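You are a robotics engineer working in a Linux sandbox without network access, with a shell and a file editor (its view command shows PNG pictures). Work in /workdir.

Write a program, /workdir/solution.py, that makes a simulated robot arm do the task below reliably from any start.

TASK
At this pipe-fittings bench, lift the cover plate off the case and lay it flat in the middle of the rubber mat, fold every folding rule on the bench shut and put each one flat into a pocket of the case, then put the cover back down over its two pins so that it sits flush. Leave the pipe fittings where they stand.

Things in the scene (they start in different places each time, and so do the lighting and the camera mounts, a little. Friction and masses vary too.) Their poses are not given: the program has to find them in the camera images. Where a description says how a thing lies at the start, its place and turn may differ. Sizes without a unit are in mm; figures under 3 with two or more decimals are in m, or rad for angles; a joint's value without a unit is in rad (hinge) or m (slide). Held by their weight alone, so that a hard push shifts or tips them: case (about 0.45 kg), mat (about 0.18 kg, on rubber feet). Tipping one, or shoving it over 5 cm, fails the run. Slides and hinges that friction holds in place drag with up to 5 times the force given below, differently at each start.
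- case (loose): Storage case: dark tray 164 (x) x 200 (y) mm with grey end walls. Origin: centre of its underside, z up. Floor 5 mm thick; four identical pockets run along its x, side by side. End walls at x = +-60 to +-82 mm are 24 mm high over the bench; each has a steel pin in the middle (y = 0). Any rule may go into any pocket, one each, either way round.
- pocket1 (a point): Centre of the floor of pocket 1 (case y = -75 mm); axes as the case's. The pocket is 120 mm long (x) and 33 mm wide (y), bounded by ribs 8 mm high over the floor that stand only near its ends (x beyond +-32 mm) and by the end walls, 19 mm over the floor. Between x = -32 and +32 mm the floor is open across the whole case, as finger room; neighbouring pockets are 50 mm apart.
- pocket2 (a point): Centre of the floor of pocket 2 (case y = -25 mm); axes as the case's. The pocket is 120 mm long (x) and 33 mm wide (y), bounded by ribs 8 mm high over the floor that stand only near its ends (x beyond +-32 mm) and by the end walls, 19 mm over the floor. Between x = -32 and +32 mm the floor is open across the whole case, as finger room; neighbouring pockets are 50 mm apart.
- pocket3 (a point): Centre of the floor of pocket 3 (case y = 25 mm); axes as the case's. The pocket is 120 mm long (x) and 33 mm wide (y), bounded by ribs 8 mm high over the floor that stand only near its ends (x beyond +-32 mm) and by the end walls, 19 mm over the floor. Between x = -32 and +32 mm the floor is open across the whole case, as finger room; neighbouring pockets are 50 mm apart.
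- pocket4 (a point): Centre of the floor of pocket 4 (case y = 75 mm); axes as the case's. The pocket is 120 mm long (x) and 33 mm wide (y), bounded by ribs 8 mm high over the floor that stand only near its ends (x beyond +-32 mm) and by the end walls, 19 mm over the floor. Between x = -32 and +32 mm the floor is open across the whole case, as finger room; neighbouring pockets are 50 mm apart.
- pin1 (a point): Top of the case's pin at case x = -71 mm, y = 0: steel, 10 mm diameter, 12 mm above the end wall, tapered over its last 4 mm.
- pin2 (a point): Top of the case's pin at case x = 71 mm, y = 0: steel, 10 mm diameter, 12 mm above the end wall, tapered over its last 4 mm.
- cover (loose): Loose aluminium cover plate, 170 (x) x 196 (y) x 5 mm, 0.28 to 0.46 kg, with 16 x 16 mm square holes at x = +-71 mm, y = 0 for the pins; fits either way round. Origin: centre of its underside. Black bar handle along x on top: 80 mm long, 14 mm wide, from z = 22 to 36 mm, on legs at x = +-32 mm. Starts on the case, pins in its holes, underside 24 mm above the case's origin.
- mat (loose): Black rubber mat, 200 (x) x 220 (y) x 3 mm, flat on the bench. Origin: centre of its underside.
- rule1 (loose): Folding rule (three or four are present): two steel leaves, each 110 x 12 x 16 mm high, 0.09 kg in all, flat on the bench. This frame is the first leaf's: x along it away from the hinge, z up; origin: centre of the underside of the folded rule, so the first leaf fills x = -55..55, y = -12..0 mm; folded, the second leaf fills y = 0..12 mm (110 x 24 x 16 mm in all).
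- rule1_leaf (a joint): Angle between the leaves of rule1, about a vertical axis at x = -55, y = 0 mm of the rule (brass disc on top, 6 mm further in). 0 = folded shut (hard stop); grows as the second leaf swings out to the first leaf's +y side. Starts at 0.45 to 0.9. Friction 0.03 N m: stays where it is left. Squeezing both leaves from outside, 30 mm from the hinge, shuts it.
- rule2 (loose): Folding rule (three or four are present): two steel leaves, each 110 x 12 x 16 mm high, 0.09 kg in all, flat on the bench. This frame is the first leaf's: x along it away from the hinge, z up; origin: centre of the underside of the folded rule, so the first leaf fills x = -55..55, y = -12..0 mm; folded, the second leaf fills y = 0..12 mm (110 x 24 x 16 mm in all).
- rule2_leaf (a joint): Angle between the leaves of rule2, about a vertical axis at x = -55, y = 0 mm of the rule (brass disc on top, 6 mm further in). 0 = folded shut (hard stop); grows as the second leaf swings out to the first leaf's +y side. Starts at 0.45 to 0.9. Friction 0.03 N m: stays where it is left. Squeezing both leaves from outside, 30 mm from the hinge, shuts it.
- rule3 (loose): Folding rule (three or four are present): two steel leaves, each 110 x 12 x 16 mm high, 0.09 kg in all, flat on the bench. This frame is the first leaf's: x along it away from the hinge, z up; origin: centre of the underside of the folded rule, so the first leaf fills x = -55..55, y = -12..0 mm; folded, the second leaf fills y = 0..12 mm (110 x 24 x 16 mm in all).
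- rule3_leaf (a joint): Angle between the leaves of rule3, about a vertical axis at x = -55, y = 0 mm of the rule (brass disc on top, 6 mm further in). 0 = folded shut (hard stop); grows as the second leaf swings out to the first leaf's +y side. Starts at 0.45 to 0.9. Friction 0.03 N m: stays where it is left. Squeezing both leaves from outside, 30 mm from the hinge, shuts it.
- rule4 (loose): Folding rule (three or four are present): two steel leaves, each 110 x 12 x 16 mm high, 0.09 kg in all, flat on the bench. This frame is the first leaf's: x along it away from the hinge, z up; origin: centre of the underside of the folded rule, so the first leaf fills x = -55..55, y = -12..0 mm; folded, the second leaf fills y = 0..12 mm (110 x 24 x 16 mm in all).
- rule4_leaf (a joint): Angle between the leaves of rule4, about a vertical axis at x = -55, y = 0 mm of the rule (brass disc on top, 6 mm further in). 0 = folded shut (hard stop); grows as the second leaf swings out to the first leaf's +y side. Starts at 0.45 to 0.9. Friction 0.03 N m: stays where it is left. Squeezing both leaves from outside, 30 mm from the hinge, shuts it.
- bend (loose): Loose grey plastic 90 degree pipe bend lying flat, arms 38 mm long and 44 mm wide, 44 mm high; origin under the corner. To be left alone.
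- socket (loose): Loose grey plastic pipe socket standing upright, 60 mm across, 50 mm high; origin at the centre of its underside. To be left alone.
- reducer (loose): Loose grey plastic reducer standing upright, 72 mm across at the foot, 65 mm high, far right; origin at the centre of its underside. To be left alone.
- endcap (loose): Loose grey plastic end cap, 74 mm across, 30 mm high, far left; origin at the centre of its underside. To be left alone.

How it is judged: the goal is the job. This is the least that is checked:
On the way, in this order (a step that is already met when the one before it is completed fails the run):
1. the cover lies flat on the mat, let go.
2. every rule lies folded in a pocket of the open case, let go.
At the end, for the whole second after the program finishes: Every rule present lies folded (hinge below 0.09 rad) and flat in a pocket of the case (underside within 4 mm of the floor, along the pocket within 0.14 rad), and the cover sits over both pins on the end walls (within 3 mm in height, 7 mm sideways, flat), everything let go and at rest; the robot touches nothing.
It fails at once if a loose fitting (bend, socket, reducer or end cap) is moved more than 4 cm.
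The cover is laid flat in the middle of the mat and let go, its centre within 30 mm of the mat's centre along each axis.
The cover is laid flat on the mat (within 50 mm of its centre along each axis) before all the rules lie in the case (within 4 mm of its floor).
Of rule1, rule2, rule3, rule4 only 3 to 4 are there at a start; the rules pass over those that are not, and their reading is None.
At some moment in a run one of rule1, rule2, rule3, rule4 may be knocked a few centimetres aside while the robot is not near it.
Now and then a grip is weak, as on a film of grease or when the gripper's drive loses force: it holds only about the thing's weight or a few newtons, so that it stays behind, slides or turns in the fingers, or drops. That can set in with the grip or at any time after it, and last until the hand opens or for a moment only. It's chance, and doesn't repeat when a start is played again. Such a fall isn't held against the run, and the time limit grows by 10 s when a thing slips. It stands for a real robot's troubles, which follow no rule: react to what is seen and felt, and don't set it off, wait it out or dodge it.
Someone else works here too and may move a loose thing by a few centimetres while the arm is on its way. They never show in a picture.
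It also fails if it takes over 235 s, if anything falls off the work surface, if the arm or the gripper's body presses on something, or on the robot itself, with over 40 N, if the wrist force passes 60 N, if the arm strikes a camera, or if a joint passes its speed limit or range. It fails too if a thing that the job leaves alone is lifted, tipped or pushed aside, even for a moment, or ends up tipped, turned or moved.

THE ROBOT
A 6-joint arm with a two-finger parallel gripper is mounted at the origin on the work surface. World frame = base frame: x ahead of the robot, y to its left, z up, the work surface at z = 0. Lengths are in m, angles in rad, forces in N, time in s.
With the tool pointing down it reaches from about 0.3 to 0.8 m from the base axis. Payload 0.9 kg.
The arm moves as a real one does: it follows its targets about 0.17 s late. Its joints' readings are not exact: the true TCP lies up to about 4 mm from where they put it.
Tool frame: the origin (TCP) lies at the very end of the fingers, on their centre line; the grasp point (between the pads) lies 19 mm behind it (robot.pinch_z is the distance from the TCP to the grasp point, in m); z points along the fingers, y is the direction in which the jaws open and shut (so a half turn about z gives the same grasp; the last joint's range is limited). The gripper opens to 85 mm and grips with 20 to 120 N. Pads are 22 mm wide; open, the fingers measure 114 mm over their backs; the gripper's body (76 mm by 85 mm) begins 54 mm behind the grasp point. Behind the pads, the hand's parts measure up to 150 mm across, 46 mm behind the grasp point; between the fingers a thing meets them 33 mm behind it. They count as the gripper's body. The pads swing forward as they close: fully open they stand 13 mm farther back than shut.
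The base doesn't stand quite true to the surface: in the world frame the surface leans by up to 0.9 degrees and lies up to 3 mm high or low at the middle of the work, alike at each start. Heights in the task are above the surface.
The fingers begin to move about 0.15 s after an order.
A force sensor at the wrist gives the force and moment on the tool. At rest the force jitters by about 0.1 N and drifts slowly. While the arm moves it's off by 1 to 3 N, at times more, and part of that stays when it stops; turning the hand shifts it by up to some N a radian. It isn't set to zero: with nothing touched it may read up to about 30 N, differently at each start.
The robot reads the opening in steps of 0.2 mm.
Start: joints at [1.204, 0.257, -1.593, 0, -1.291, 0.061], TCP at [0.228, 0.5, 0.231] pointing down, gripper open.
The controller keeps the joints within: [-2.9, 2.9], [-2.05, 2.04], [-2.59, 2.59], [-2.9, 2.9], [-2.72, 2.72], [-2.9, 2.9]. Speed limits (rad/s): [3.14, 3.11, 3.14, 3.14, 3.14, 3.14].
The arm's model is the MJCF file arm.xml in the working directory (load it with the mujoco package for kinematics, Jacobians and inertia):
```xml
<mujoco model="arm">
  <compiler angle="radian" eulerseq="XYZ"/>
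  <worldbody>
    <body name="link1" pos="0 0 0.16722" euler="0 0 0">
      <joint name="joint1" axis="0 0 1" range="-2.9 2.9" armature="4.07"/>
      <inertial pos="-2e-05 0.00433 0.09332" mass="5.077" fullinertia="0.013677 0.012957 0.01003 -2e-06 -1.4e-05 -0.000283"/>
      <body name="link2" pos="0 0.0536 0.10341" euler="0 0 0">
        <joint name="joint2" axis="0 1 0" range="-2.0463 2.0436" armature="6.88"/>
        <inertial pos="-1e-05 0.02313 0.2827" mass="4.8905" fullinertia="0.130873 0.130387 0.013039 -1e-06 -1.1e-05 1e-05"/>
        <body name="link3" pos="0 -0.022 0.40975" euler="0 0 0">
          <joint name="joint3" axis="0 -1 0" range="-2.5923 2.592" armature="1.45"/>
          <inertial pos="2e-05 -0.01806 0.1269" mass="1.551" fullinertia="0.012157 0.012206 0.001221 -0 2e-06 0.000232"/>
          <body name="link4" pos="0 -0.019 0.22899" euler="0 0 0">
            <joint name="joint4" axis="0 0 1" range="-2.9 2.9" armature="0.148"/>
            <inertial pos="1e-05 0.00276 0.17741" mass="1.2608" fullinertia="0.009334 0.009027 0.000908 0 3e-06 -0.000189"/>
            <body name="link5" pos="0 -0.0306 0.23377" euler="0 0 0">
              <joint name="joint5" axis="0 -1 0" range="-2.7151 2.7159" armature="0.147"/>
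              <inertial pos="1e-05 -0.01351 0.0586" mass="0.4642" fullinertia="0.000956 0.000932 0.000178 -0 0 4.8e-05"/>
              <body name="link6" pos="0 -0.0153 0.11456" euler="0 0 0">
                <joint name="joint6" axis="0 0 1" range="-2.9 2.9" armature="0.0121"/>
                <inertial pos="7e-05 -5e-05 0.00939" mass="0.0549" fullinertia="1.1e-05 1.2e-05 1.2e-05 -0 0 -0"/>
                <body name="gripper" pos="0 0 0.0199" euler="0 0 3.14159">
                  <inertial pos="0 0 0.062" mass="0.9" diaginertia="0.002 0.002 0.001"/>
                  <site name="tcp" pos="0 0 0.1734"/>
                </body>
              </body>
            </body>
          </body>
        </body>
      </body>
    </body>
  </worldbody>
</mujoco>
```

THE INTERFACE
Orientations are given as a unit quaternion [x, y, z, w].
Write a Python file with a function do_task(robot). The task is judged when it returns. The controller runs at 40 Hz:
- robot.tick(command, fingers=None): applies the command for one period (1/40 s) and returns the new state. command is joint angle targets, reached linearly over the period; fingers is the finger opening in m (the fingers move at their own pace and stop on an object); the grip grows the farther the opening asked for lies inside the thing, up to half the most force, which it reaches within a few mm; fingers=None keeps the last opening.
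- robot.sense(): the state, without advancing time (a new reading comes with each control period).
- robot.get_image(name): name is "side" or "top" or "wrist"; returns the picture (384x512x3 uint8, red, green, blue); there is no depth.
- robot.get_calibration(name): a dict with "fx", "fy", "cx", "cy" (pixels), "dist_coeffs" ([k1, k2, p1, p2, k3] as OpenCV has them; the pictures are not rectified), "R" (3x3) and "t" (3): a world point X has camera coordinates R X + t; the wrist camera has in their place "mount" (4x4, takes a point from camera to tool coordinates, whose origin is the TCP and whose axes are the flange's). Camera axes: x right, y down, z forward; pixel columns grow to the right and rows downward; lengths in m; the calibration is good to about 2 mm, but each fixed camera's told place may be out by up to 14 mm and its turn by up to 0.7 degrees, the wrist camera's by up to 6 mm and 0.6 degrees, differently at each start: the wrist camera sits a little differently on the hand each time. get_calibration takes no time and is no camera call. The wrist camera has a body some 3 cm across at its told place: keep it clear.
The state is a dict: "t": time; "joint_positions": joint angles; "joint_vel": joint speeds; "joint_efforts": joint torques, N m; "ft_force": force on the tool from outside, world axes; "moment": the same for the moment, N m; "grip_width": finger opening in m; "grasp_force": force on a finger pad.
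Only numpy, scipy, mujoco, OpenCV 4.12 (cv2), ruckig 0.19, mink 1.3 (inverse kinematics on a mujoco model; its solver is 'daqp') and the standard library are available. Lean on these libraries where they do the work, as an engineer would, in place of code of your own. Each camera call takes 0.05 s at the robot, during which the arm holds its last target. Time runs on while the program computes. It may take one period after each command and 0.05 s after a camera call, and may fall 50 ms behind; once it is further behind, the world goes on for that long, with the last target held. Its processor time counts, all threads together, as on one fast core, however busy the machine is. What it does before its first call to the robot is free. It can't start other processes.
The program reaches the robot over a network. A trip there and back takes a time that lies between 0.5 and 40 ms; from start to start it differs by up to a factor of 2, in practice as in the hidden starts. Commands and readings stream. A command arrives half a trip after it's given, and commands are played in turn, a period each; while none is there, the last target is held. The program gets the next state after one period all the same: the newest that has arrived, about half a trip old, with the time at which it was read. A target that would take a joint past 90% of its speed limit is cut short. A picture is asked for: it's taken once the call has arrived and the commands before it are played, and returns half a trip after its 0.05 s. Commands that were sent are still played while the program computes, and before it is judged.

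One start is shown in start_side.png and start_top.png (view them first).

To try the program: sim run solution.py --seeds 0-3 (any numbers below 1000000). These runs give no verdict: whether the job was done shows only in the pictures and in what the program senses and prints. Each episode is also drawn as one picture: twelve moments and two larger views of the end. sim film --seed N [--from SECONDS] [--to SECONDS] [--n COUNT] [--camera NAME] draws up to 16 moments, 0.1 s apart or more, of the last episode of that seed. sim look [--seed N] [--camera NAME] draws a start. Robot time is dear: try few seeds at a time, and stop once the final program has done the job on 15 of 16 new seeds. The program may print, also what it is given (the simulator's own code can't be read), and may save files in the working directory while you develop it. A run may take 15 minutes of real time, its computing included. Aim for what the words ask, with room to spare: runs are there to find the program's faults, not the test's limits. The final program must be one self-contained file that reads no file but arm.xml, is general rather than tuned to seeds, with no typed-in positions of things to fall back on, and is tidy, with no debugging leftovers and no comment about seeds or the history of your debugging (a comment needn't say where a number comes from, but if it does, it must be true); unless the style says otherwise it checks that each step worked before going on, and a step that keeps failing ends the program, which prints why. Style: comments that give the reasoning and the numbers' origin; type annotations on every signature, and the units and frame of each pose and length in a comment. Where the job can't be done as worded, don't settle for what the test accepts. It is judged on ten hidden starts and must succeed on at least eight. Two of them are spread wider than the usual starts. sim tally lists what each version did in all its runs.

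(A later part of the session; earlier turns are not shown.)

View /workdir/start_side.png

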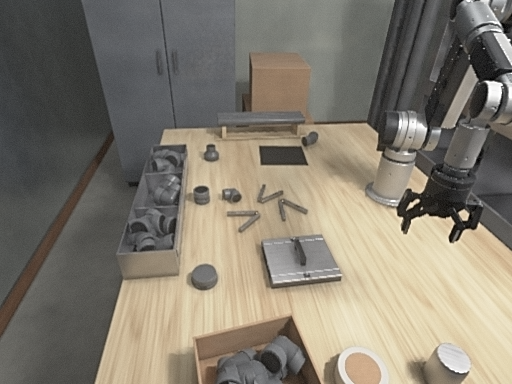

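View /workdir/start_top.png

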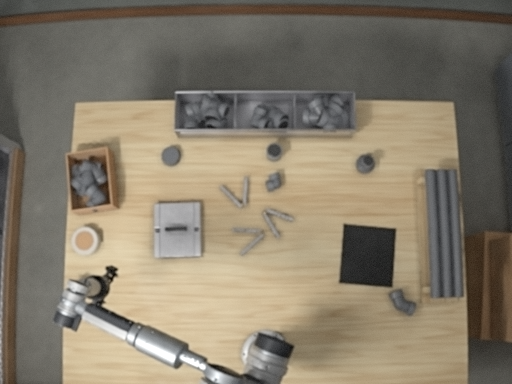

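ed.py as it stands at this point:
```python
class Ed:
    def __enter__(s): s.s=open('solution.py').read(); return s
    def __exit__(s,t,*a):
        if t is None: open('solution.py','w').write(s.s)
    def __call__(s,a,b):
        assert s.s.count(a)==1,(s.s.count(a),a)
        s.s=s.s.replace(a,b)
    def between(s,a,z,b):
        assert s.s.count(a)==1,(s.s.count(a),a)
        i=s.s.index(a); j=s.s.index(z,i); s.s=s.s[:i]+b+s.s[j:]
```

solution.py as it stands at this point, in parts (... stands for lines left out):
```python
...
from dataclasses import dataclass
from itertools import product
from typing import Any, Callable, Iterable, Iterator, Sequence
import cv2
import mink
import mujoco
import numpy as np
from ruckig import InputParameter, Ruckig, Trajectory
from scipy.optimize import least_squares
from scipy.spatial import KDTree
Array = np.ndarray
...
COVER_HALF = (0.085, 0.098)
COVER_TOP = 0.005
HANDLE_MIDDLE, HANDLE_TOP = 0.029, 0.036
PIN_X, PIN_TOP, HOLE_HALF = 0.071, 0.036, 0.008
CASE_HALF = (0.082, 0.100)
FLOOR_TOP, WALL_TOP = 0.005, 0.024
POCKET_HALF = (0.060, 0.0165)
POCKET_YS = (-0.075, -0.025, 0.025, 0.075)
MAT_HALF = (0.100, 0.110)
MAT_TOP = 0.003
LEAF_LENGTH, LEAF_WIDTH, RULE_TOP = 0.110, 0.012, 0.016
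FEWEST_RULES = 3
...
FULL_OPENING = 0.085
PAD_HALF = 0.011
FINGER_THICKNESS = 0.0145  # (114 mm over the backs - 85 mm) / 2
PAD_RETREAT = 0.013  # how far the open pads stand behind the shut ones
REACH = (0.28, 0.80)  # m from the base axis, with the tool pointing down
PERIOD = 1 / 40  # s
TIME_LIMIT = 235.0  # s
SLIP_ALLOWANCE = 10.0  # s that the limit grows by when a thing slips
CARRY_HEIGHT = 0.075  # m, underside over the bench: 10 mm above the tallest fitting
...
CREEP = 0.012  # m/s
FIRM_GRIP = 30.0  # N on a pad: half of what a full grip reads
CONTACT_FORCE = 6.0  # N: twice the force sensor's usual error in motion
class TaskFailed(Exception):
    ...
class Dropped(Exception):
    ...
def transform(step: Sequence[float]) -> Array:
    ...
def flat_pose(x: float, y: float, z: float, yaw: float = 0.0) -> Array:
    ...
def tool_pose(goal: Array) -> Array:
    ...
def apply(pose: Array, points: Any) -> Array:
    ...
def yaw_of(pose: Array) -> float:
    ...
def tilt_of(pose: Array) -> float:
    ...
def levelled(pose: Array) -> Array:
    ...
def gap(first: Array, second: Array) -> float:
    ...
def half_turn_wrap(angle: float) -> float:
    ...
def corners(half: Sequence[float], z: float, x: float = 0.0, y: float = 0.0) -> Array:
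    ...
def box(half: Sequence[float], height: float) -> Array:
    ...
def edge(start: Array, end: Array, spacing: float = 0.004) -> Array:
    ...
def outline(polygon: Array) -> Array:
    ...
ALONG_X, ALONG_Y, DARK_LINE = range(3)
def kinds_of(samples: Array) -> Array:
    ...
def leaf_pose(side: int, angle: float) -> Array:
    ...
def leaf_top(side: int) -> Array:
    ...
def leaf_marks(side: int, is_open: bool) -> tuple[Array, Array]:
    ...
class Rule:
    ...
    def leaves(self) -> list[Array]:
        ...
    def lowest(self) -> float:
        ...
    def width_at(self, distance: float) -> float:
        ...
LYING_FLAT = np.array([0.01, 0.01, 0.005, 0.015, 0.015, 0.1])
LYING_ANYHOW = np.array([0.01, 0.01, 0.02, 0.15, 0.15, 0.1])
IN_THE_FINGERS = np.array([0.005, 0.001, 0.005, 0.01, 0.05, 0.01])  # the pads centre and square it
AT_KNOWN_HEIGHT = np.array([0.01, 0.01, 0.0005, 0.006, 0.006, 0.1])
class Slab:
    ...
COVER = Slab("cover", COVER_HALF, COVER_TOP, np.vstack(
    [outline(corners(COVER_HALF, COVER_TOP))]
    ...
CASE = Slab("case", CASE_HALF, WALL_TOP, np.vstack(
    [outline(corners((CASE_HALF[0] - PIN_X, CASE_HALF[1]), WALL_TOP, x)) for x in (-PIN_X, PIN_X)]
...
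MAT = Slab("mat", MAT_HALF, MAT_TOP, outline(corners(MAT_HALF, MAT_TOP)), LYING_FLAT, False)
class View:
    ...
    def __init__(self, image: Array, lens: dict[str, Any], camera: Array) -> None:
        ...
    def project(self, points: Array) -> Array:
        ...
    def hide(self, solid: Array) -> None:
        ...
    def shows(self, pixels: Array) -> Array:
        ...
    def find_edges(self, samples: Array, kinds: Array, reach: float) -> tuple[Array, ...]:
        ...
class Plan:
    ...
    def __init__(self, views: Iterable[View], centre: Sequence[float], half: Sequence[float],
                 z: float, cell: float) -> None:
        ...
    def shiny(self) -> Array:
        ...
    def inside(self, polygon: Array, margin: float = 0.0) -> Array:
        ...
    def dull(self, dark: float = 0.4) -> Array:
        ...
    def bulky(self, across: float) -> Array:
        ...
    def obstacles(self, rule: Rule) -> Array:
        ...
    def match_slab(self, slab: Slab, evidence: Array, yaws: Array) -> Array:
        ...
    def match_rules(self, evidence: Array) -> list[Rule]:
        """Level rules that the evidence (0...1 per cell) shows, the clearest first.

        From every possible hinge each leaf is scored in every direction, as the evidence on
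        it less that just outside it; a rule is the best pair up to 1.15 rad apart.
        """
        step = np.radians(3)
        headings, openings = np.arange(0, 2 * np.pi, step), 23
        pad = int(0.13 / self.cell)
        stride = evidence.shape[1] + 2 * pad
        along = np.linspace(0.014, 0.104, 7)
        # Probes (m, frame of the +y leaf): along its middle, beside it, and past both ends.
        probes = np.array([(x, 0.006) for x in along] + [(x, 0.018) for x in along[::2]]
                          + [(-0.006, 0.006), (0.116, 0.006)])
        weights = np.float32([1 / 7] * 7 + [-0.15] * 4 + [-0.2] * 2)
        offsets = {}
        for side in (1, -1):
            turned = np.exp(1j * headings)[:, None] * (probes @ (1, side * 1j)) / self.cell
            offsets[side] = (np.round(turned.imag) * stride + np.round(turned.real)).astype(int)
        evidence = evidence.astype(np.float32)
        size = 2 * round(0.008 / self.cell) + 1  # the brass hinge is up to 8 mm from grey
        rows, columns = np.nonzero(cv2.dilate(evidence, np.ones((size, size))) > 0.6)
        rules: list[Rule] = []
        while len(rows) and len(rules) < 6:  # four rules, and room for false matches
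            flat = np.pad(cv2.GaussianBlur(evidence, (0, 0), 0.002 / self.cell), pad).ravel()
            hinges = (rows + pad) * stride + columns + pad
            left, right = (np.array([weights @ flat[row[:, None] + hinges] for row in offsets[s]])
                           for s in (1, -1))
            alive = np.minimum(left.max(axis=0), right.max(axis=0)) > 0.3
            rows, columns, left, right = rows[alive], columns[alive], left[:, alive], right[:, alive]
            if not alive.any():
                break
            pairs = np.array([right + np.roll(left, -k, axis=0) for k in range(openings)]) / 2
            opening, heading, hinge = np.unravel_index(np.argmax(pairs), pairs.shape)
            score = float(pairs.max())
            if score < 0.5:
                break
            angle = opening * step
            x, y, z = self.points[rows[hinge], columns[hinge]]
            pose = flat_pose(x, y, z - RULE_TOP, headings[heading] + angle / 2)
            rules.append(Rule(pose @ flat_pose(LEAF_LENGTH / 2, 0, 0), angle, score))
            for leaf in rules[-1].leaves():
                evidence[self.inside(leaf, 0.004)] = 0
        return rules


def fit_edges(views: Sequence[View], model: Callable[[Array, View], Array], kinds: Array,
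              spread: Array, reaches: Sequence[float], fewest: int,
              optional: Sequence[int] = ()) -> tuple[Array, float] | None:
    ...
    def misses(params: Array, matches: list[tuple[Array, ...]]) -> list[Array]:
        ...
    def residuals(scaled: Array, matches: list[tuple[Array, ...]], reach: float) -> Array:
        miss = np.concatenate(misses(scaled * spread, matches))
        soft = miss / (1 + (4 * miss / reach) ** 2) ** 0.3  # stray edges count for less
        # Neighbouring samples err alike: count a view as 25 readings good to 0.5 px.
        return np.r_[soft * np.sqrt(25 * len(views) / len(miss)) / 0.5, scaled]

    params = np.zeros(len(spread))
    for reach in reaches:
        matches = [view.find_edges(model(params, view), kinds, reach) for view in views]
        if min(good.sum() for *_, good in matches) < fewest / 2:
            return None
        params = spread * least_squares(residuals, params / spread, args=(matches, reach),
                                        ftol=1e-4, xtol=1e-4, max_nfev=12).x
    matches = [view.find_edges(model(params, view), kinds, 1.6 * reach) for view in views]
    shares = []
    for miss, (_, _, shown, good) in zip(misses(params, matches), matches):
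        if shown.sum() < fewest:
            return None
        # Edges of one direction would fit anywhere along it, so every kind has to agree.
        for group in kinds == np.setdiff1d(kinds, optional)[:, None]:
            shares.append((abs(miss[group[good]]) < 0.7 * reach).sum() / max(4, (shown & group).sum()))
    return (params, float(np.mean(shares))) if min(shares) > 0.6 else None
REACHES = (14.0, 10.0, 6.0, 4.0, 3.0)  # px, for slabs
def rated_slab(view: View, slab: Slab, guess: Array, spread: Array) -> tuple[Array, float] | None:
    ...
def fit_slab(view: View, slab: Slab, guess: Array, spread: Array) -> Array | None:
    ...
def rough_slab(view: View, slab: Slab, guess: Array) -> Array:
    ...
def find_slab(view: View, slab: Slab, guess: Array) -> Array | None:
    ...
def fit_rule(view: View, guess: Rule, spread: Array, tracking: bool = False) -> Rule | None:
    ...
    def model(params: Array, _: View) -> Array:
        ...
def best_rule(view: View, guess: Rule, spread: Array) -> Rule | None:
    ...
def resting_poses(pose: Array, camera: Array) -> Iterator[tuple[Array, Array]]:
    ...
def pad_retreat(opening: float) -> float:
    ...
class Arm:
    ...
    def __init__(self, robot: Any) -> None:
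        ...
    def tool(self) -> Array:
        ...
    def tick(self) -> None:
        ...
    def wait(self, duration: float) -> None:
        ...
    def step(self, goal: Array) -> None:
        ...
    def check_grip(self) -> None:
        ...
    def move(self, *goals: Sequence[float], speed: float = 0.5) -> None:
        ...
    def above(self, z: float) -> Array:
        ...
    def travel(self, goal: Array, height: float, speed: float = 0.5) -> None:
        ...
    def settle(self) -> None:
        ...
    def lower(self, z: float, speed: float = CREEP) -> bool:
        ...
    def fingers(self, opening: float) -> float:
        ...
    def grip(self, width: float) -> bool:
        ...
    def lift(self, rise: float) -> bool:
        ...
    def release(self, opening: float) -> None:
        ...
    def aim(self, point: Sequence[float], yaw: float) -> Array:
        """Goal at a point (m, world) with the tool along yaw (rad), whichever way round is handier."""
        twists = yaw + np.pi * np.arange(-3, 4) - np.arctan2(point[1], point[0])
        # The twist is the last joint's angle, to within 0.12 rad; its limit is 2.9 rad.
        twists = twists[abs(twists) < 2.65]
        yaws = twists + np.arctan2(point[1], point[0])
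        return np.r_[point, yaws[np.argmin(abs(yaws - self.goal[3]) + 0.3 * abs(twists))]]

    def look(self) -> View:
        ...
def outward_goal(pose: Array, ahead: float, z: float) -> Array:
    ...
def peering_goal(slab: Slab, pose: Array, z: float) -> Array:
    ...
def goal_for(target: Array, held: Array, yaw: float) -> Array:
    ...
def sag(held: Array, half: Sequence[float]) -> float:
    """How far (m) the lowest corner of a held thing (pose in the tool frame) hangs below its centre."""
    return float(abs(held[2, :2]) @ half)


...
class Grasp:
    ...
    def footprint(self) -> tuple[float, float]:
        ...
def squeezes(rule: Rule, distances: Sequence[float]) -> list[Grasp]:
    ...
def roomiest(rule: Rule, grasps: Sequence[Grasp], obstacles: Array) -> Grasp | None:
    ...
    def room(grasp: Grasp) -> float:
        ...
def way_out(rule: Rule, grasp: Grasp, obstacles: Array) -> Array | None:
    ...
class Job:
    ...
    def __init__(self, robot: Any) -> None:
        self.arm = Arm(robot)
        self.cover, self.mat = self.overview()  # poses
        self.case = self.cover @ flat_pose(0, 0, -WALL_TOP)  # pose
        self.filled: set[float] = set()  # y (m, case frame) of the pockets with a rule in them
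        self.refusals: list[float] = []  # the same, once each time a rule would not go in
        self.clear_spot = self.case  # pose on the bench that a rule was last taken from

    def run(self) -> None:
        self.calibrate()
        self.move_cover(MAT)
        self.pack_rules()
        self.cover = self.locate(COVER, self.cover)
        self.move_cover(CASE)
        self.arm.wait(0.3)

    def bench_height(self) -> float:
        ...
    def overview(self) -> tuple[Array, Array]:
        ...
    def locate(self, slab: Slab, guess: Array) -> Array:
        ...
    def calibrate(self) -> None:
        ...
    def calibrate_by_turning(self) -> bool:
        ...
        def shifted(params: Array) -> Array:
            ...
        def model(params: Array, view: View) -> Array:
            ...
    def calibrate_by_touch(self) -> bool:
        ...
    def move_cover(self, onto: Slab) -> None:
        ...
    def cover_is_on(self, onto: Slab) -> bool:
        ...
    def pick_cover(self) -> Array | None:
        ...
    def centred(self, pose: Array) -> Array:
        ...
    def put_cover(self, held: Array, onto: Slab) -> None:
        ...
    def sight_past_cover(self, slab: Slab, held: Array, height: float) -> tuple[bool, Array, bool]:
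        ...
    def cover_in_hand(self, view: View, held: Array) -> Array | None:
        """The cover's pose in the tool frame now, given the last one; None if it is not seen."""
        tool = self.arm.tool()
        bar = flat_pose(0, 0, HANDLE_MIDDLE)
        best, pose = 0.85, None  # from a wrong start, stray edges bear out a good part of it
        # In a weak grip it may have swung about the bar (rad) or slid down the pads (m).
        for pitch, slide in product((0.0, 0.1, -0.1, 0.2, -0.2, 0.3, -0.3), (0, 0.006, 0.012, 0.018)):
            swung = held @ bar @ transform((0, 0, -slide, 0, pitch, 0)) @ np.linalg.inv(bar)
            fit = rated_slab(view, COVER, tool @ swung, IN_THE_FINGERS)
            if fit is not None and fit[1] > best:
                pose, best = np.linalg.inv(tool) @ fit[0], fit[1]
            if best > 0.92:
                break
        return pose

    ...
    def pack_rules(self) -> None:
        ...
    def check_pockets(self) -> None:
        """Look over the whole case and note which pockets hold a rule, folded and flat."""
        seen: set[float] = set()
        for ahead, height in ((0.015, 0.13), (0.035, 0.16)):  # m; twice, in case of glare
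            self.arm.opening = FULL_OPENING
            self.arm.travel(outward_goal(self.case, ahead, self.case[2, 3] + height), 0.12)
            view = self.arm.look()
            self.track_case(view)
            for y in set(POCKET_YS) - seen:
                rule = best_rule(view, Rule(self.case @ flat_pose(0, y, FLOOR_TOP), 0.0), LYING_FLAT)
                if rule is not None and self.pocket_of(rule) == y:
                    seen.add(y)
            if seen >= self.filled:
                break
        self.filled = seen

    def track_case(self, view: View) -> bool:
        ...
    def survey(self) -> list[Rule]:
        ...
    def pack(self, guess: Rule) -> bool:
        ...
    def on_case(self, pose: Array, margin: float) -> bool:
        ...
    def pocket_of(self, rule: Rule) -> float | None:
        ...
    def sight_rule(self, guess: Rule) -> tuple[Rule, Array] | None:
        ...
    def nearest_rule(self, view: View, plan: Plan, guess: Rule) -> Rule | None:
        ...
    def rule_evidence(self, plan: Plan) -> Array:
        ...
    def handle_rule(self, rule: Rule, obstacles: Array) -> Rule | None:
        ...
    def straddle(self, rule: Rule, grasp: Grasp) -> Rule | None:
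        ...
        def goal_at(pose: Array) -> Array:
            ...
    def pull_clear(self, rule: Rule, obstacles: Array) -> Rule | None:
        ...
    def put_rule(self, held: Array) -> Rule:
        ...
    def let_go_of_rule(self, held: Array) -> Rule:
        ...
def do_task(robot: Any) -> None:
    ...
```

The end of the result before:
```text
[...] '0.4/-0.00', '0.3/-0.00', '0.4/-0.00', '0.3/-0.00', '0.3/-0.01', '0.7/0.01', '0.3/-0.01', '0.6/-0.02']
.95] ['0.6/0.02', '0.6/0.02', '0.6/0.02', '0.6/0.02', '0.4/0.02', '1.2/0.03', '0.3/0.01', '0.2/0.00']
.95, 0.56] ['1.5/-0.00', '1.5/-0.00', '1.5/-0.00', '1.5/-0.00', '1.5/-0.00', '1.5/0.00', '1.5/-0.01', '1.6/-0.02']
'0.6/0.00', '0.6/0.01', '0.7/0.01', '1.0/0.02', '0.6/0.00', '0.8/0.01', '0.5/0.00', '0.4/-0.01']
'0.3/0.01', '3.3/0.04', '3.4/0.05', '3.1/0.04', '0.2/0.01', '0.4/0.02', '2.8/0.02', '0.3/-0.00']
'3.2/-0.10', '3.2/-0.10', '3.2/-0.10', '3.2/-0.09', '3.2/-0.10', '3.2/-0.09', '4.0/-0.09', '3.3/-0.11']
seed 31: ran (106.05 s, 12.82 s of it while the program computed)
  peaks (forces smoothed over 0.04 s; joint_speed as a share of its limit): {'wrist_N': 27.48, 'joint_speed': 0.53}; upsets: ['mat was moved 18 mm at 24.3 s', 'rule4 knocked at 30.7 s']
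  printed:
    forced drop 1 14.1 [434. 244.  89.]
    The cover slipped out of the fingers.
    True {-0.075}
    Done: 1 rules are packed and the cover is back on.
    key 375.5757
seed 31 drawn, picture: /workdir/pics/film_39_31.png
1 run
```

```bash
cd /workdir && cut -c1-200 d/375.5757.log | sed -n '17,$p' | grep -v "track\|roomiest\|fingers"; awk 'length>100{print FILENAME": "FNR": "length}' solution.py; python -m pyflakes solution.py 2>&1 | head
```

```text
20.4 lower (, 0.0233, 0.0400) -> False goal [333.7 145.9  23.3] err [-0.1 -0.   0.5]
21.8 pick_cover  -> [4.3 0.0 11.8 y0.0 t-0.154,0.000] 
26.5 fit_slab (v7, mat, [549.7 -330.9 -0.4 y80.0 t0.000,0.000], ~) -> None 
28.3 fit_slab (v8, mat, [548.7 -325.9 -0.4 y80.0 t0.000,0.000], ~) -> None 
29.8 fit_slab (v9, mat, [547.7 -320.9 -0.4 y80.0 t0.000,0.000], ~) -> None 
31.4 fit_slab (v10, mat, [546.7 -315.9 -0.4 y80.0 t0.000,0.000], ~) -> None 
33.0 fit_slab (v11, mat, [545.7 -313.9 -0.4 y83.0 t0.000,0.000], ~) -> None 
34.6 fit_slab (v12, mat, [547.7 -314.9 -0.4 y83.0 t0.000,0.000], ~) -> None 
36.5 fit_slab (v13, mat, [552.7 -315.9 -0.4 y83.0 t0.000,0.000], ~) -> None 
38.1 fit_slab (v14, mat, [557.7 -316.9 -0.4 y83.0 t0.000,0.000], ~) -> None 
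39.7 fit_slab (v15, mat, [547.7 -314.9 -0.4 y83.0 t0.000,0.000], ~) -> None 
41.6 fit_slab (v16, mat, [552.7 -315.9 -0.4 y83.0 t0.000,0.000], ~) -> None 
41.6 sight_past_cover  -> (False, [5.0 -0.1 11.2 y0.5 t-0.150,0.013], True) 
44.5 lower (, 0.0098) -> True goal [ 551.4 -330.9   30.5] err [ 0.3 -0.5 -0.2]
46.6 fit_slab (v17, cover, [550.0 -340.4 19.1 y-100.0 t-0.000,0.000], ~) -> [551.0 -336.6 8.3 y-99.6 t0.014,0.008] q 122/122 139/139
46.8 fit_slab (v18, mat, [549.7 -312.9 -0.4 y83.0 t0.000,0.000], ~) -> [550.5 -315.6 3.2 y82.5 t-0.007,-0.007] q 77/77 50/50
46.8 cover_is_on  -> False 
48.3 fit_slab (v19, cover, [551.0 -336.6 8.3 y-99.6 t0.014,0.008], ~) -> [551.4 -336.0 8.1 y-99.6 t0.004,0.010] q 99/99 82/82
49.6 lower (, 0.0201, 0.0400) -> False goal [ 551.2 -335.9   20.1] err [-0.1  0.1  0.3]
51.0 pick_cover  -> [0.1 -0.0 12.3 y0.0 t-0.004,0.000] 
52.3 fit_slab (v20, mat, [552.5 -316.6 3.2 y82.5 t0.000,0.000], ~) -> [551.2 -315.2 4.5 y82.5 t-0.001,0.000] q 5/5 55/55
52.3 sight_past_cover  -> (True, [0.2 -0.4 12.5 y0.3 t0.002,-0.004], True) 
55.0 lower (, 0.0160) -> True goal [ 550.8 -315.    20.3] err [ 0.  0. -0.]
57.0 fit_slab (v21, cover, [550.2 -316.2 7.8 y-97.5 t-0.000,0.000], ~) -> [550.7 -315.8 8.2 y-97.6 t0.011,0.006] q 121/121 138/138
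57.3 fit_slab (v22, mat, [550.2 -316.2 4.5 y82.5 t0.000,0.000], ~) -> [550.4 -315.3 3.2 y82.5 t-0.009,-0.008] q 80/80 102/102
57.3 cover_is_on  -> True 
65.1 survey  -> (R([682.1 126.7 1.4 y73.5 t0.000,0.000] a0.68), R([558.2 49.2 1.4 y145.5 t0.000,0.000] a0.79), R([665.0 -37.8 1.4 y7.5 t0.000,0.000] a0.68), R([427.3 121.6 1.4 y-156.0 t0.000,0.000] a0
67.0 best_rule (v28, R([427.0 123.3 1.4 y-156.0 t0.000,0.000] a0.73), ~) -> R([426.4 123.7 -0.4 y-157.0 t-0.003,0.009] a0.73) s1.00
69.8 lower (, 0.0027, 0.0150) -> False goal [448.4 134.2   2.7] err [-0.1 -0.   0.2]
69.8 straddle  -> R([425.4 124.3 -1.1 y-156.8 t0.006,0.012] a0.74) 
72.2 fit_slab (v30, case, [488.9 278.6 -0.4 y85.6 t0.000,0.000], ~) -> None 
72.4 best_rule (v30, R([430.7 126.2 -1.1 y-156.0 t0.000,0.000] a0.00), ~) -> R([431.9 126.5 -0.2 y-157.0 t0.003,0.001] a-0.01) s1.00
75.4 lower (, 0.0033, 0.0150) -> False goal [431.6 127.2   3.3] err [-0.1  0.   0.1]
75.4 straddle  -> R([431.6 127.2 -0.7 y-157.0 t0.008,0.004] a-0.01) 
78.8 fit_slab (v32, case, [482.9 284.6 -0.4 y91.6 t0.000,0.000], ~) -> [477.3 284.9 -0.2 y89.2 t-0.008,0.003] q 14/14 57/60
79.8 fit_slab (v33, case, [476.3 283.9 -0.2 y89.2 t0.000,0.000], ~) -> [478.3 284.9 -0.5 y89.3 t-0.003,-0.001] q 11/14 59/69
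82.8 lower (, 0.0064) -> True goal [553.2 283.6   9.3] err [ 0.1  0.2 -0. ]
84.0 let_go_of_rule (, [0.3 -0.0 3.9 y-179.8 t0.003,-0.002]) -> R([553.4 284.1 5.4 y-90.7 t-0.000,0.000] a0.00) 
85.2 fit_slab (v34, case, [477.3 283.9 -0.5 y89.3 t0.000,0.000], ~) -> [478.6 284.2 -0.5 y89.5 t-0.002,-0.011] q 40/42 136/142
85.5 best_rule (v34, R([553.4 285.1 5.4 y-90.0 t0.000,0.000] a0.00), ~) -> R([553.2 283.9 7.0 y-91.1 t-0.003,-0.000] a0.01) s1.00
85.5 pack  -> True 
88.7 fit_slab (v35, cover, [549.7 -316.8 8.2 y-97.6 t-0.000,0.000], ~) -> [550.5 -315.8 7.8 y-97.6 t0.010,0.006] q 121/121 138/138
89.9 fit_slab (v36, cover, [550.5 -315.8 7.8 y-97.6 t0.010,0.006], ~) -> [551.1 -315.1 7.8 y-97.5 t0.003,0.009] q 99/99 82/82
91.3 lower (, 0.0198, 0.0400) -> False goal [ 550.8 -315.    19.8] err [-0.1 -0.   0.3]
92.7 pick_cover  -> [-0.1 -0.0 12.4 y0.0 t-0.003,0.000] 
96.9 fit_slab (v37, case, [476.4 306.1 -0.6 y90.3 t0.000,0.000], ~) -> None 
97.7 fit_slab (v38, case, [475.4 293.1 -0.6 y90.3 t0.000,0.000], ~) -> None 
98.5 fit_slab (v39, case, [477.4 283.1 -0.6 y87.3 t0.000,0.000], ~) -> None 
99.3 fit_slab (v40, case, [479.4 285.1 -0.6 y90.3 t0.000,0.000], ~) -> [479.1 284.4 -1.1 y89.4 t-0.005,-0.001] q 16/16 50/50
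99.3 sight_past_cover  -> (True, [-0.0 -0.4 12.7 y0.2 t-0.002,-0.003], True) 
102.3 lower (, 0.0316) -> True goal [479.6 284.6  36.7] err [ 0.6  0.2 -0.1]
104.4 fit_slab (v41, cover, [481.8 283.7 23.9 y89.4 t0.000,0.000], ~) -> [480.7 283.5 24.1 y89.2 t-0.006,-0.019] q 120/120 138/138
104.4 cover_is_on  -> True 
solution.py: 412: 101
solution.py: 463: 103
solution.py: 709: 103
solution.py: 763: 104
solution.py: 1065: 102
solution.py: 1103: 101
```

```bash
cd /workdir && cat > e.py <<'E'
from ed import Ed
with Ed() as rep:
    rep('''            rows, columns, left, right = rows[alive], columns[alive], left[:, alive], right[:, alive]
''','''            rows, columns, left, right = (each[..., alive] for each in (rows, columns, left, right))
''')
    rep('''            shares.append((abs(miss[group[good]]) < 0.7 * reach).sum() / max(4, (shown & group).sum()))
''','''            agreeing = (abs(miss[group[good]]) < 0.7 * reach).sum()
            shares.append(agreeing / max(4, (shown & group).sum()))
''')
    rep('with the tool along yaw (rad), whichever way round is handier."""','with the tool along yaw (rad), the handier way round."""')
    rep('"""How far (m) the lowest corner of a held thing (pose in the tool frame) hangs below its centre."""','"""How far (m) a held thing\'s lowest corner hangs below its centre; held: in the tool frame."""')
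    rep('''        # In a weak grip it may have swung about the bar (rad) or slid down the pads (m).
        for pitch, slide in product((0.0, 0.1, -0.1, 0.2, -0.2, 0.3, -0.3), (0, 0.006, 0.012, 0.018)):
''','''        # In a weak grip it may have swung about the bar (rad) or slid down the pads (m).
        pitches, slides = (0.0, 0.1, -0.1, 0.2, -0.2, 0.3, -0.3), (0.0, 0.006, 0.012, 0.018)
        for pitch, slide in product(pitches, slides):
''')
    rep('''                rule = best_rule(view, Rule(self.case @ flat_pose(0, y, FLOOR_TOP), 0.0), LYING_FLAT)
''','''                packed = Rule(self.case @ flat_pose(0, y, FLOOR_TOP), 0.0)
                rule = best_rule(view, packed, LYING_FLAT)
''')
    rep('''    def run(self) -> None:
''','''    def run(self) -> None:
        """The steps in the task's order; each checks its own result."""
''')
E
python e.py; awk 'length>100{print FNR": "length}' solution.py; python - <<'E'
import ast,re,collections
s=open('/workdir/solution.py').read(); t=ast.parse(s)
for n in ast.walk(t):
    if isinstance(n,ast.FunctionDef):
        if n.returns is None or any(a.annotation is None and a.arg!='self' for a in n.args.args+([n.args.vararg] if n.args.vararg else [])): print('unannotated',n.name)
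c=collections.Counter(re.findall(r'\w+',s))
names=[n.name for n in ast.walk(t) if isinstance(n,(ast.FunctionDef,ast.ClassDef))]+[n.id for n in ast.walk(t) if isinstance(n,ast.Name) and isinstance(n.ctx,ast.Store)]+[a.asname or a.name for n in ast.walk(t) if isinstance(n,(ast.Import,ast.ImportFrom)) for a in n.names]
print([n for n in set(names) if c[n]<2])
E
grep -n -i "seed\|debug" solution.py; sim run solution.py --seeds 200-207
```

```text
['do_task']
seed 200: ran (129.02 s, 5.18 s of it while the program computed)
  peaks (forces smoothed over 0.04 s; joint_speed as a share of its limit): {'wrist_N': 26.52, 'joint_speed': 0.74}
  printed:
    Done: 4 rules are packed and the cover is back on.
seed 201: ran (114.81 s, 4.22 s of it while the program computed)
  peaks (forces smoothed over 0.04 s; joint_speed as a share of its limit): {'wrist_N': 27.94, 'joint_speed': 0.73}; upsets: ['rule3 knocked at 9.0 s']
  printed:
    Done: 3 rules are packed and the cover is back on.
seed 202: ran (130.92 s, 4.51 s of it while the program computed)
  peaks (forces smoothed over 0.04 s; joint_speed as a share of its limit): {'wrist_N': 26.13, 'joint_speed': 0.61}; upsets: ['rule1 knocked at 28.2 s']
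  printed:
    A rule goes back on the bench for a new grip.
    Done: 3 rules are packed and the cover is back on.
seed 203: ran (130.82 s, 5.39 s of it while the program computed)
  peaks (forces smoothed over 0.04 s; joint_speed as a share of its limit): {'wrist_N': 26.27, 'joint_speed': 0.72}; upsets: ['rule4 knocked at 12.3 s', 'mat was moved 23 mm at 16.0 s']
  printed:
    Done: 4 rules are packed and the cover is back on.
seed 204: ran (114.85 s, 4.44 s of it while the program computed)
  peaks (forces smoothed over 0.04 s; joint_speed as a share of its limit): {'wrist_N': 24.66, 'joint_speed': 0.6}; upsets: ['rule2 knocked at 19.9 s']
  printed:
    Done: 3 rules are packed and the cover is back on.
seed 205: ran (118.53 s, 5.98 s of it while the program computed)
  peaks (forces smoothed over 0.04 s; joint_speed as a share of its limit): {'wrist_N': 25.67, 'joint_speed': 0.52}; upsets: ['rule1 knocked at 11.2 s', 'mat was moved 21 mm at 16.4 s']
  printed:
    Done: 3 rules are packed and the cover is back on.
seed 206: ran (115.62 s, 4.38 s of it while the program computed)
  peaks (forces smoothed over 0.04 s; joint_speed as a share of its limit): {'wrist_N': 26.18, 'joint_speed': 0.71}; upsets: ['mat was moved 22 mm at 16.0 s', 'rule2 knocked at 50.1 s']
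  printed:
    Done: 3 rules are packed and the cover is back on.
seed 207: ran (118.13 s, 4.42 s of it while the program computed)
  peaks (forces smoothed over 0.04 s; joint_speed as a share of its limit): {'wrist_N': 28.17, 'joint_speed': 0.64}; upsets: ['mat was moved 16 mm at 16.3 s', 'rule3 knocked at 38.5 s']
  printed:
    Done: 3 rules are packed and the cover is back on.
seed 200 drawn, picture: /workdir/pics/film_47_200.png
seed 201 drawn, picture: /workdir/pics/film_47_201.png
seed 202 drawn, picture: /workdir/pics/film_47_202.png
seed 203 drawn, picture: /workdir/pics/film_47_203.png
seed 204 drawn, picture: /workdir/pics/film_47_204.png
seed 205 drawn, picture: /workdir/pics/film_47_205.png
seed 206 drawn, picture: /workdir/pics/film_47_206.png
seed 207 drawn, picture: /workdir/pics/film_47_207.png
8 run
```

```bash
cd /workdir && cat > ends2.py <<'E'
import sys,glob,cv2,numpy as np
R=[]
for s in sys.argv[1:]:
    f=cv2.imread(sorted(glob.glob(f'pics/film_*_{s}.png'))[-1]); r=f[675:].copy(); r=cv2.resize(r,(1000,375),interpolation=cv2.INTER_AREA); cv2.putText(r,s,(5,360),0,1,(0,255,255),2); R.append(r)
cv2.imwrite('m.png',np.vstack([np.hstack(R[i:i+2]) for i in range(0,len(R),2)]))
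E
python ends2.py 200 201 202 203 204 205 206 207
```

View /workdir/m.png

View /workdir/pics/film_47_202.png

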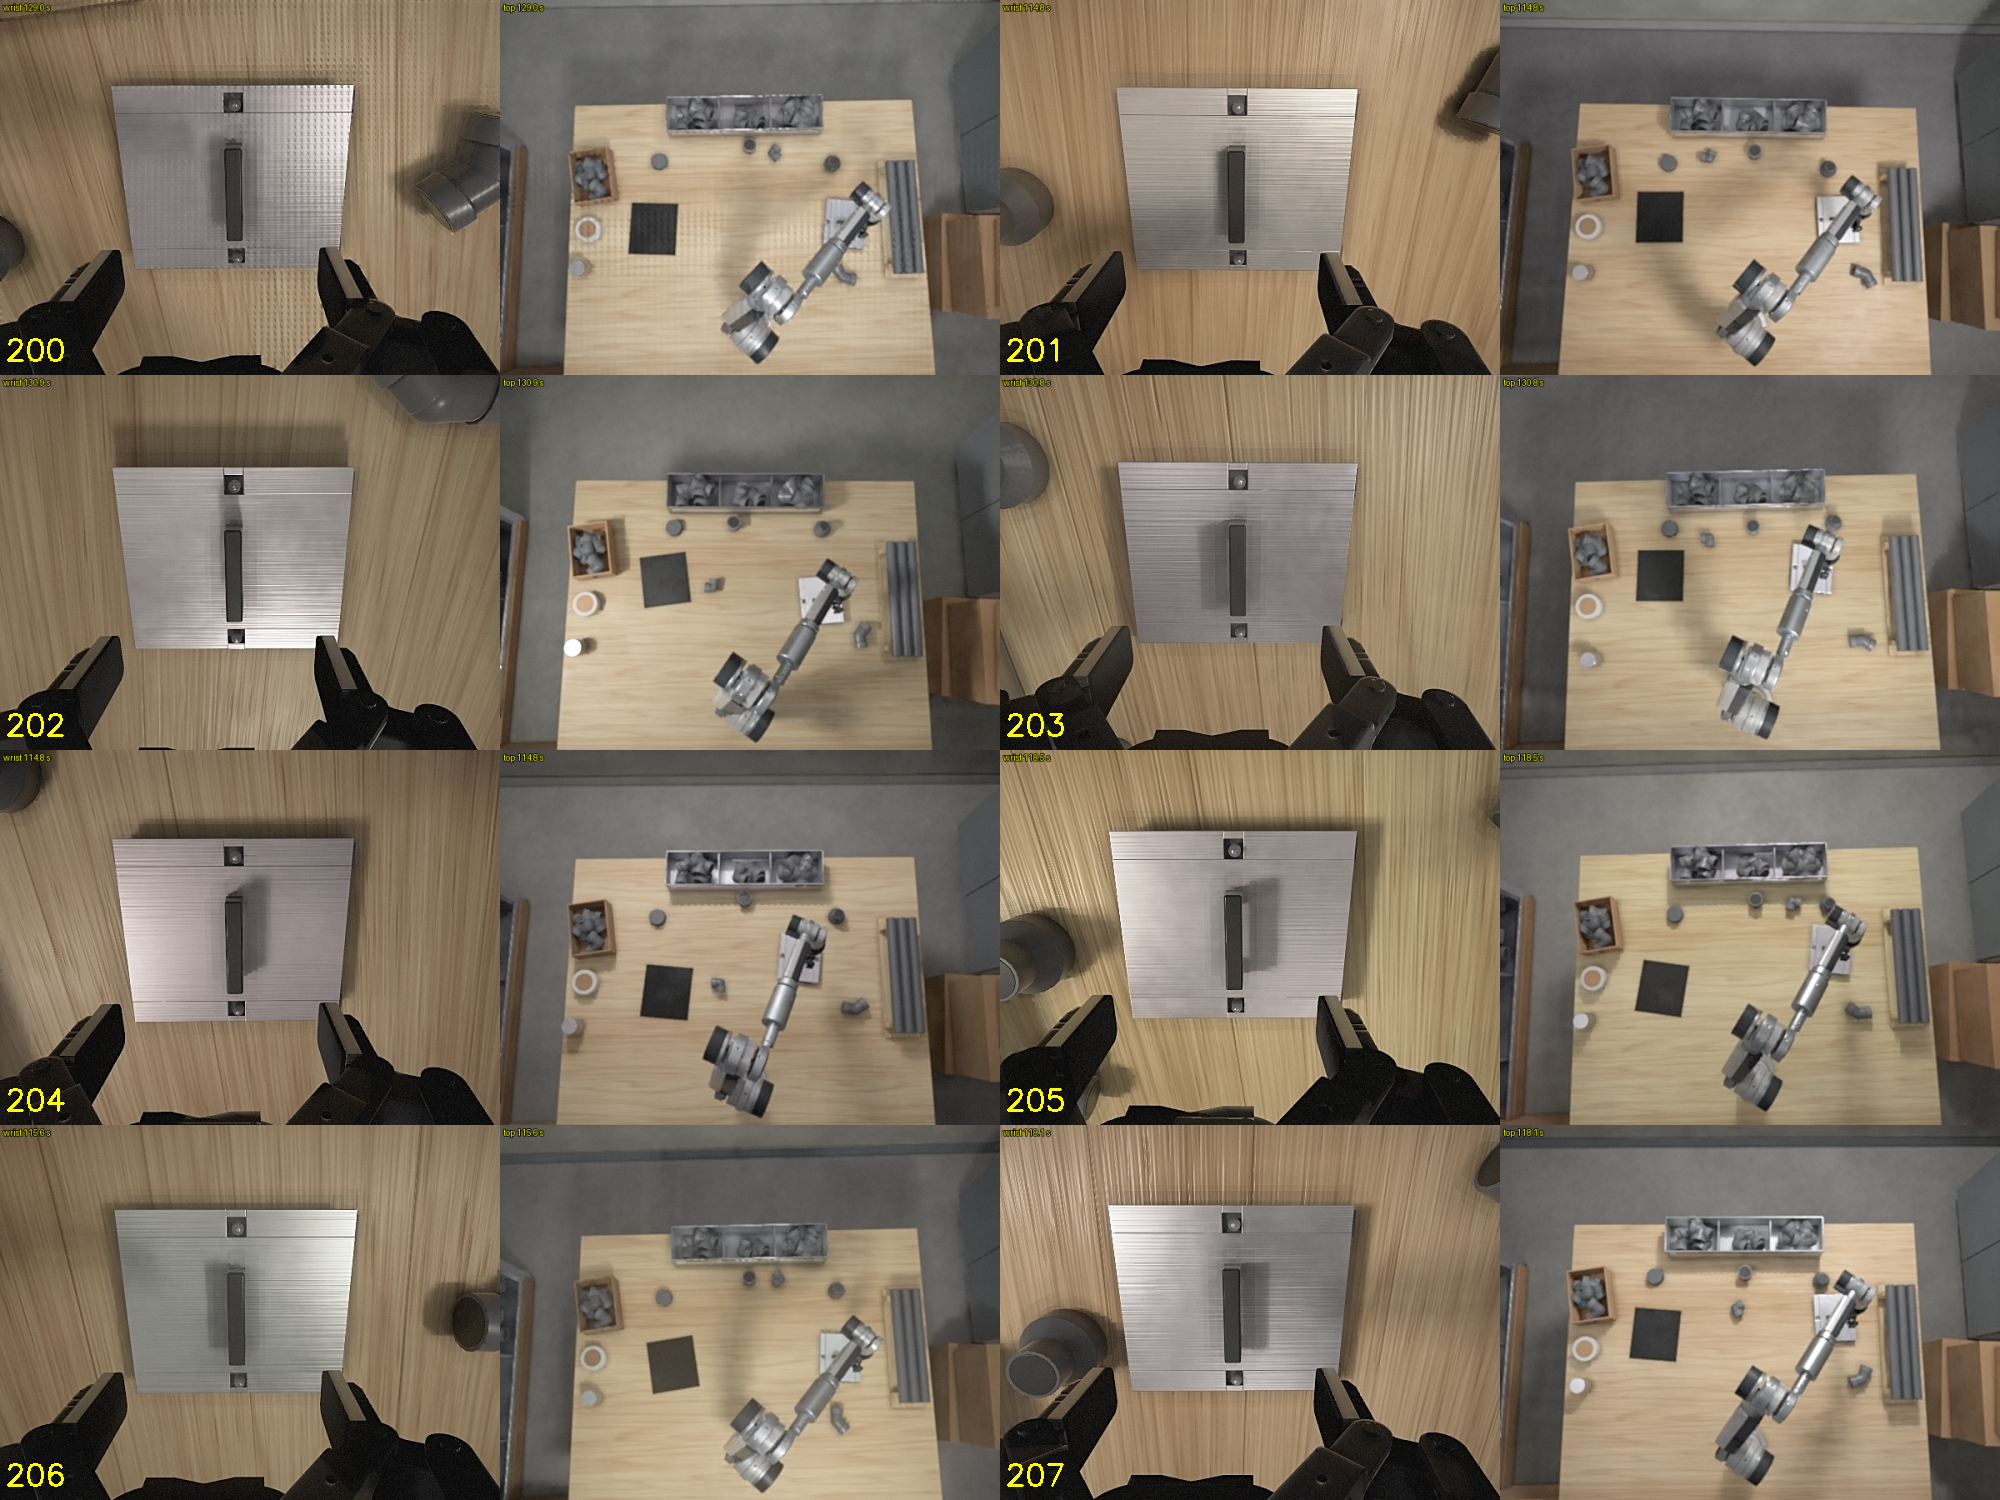

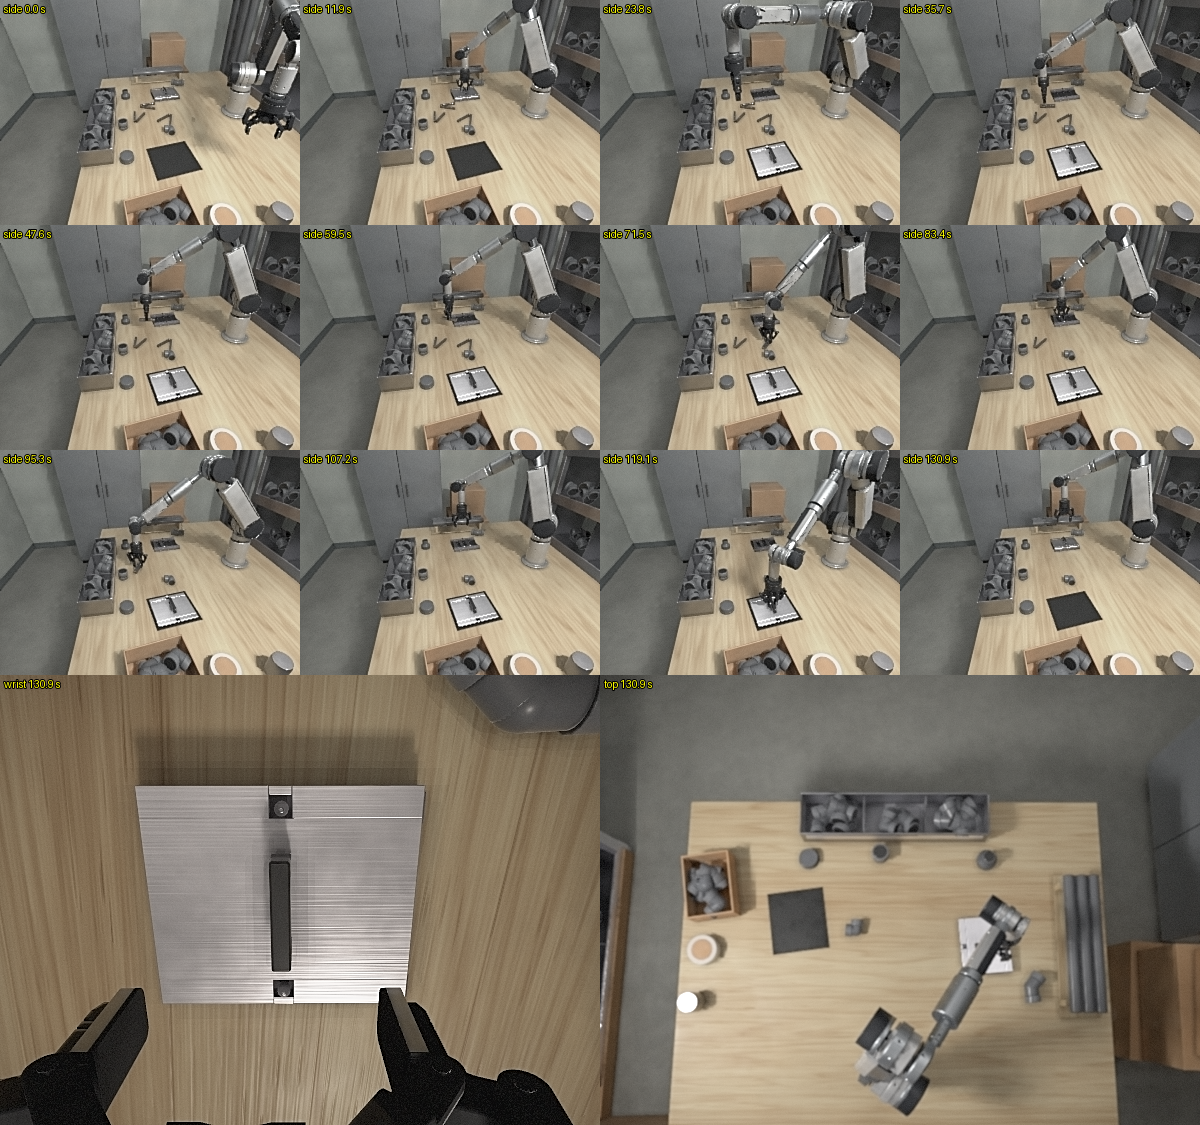

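```bash
cd /workdir && sim film --seed 202 --from 39 --to 66 --n 16 --camera wrist
```

```text
picture: /workdir/pics/part_0_202.png
```

View /workdir/pics/part_0_202.png

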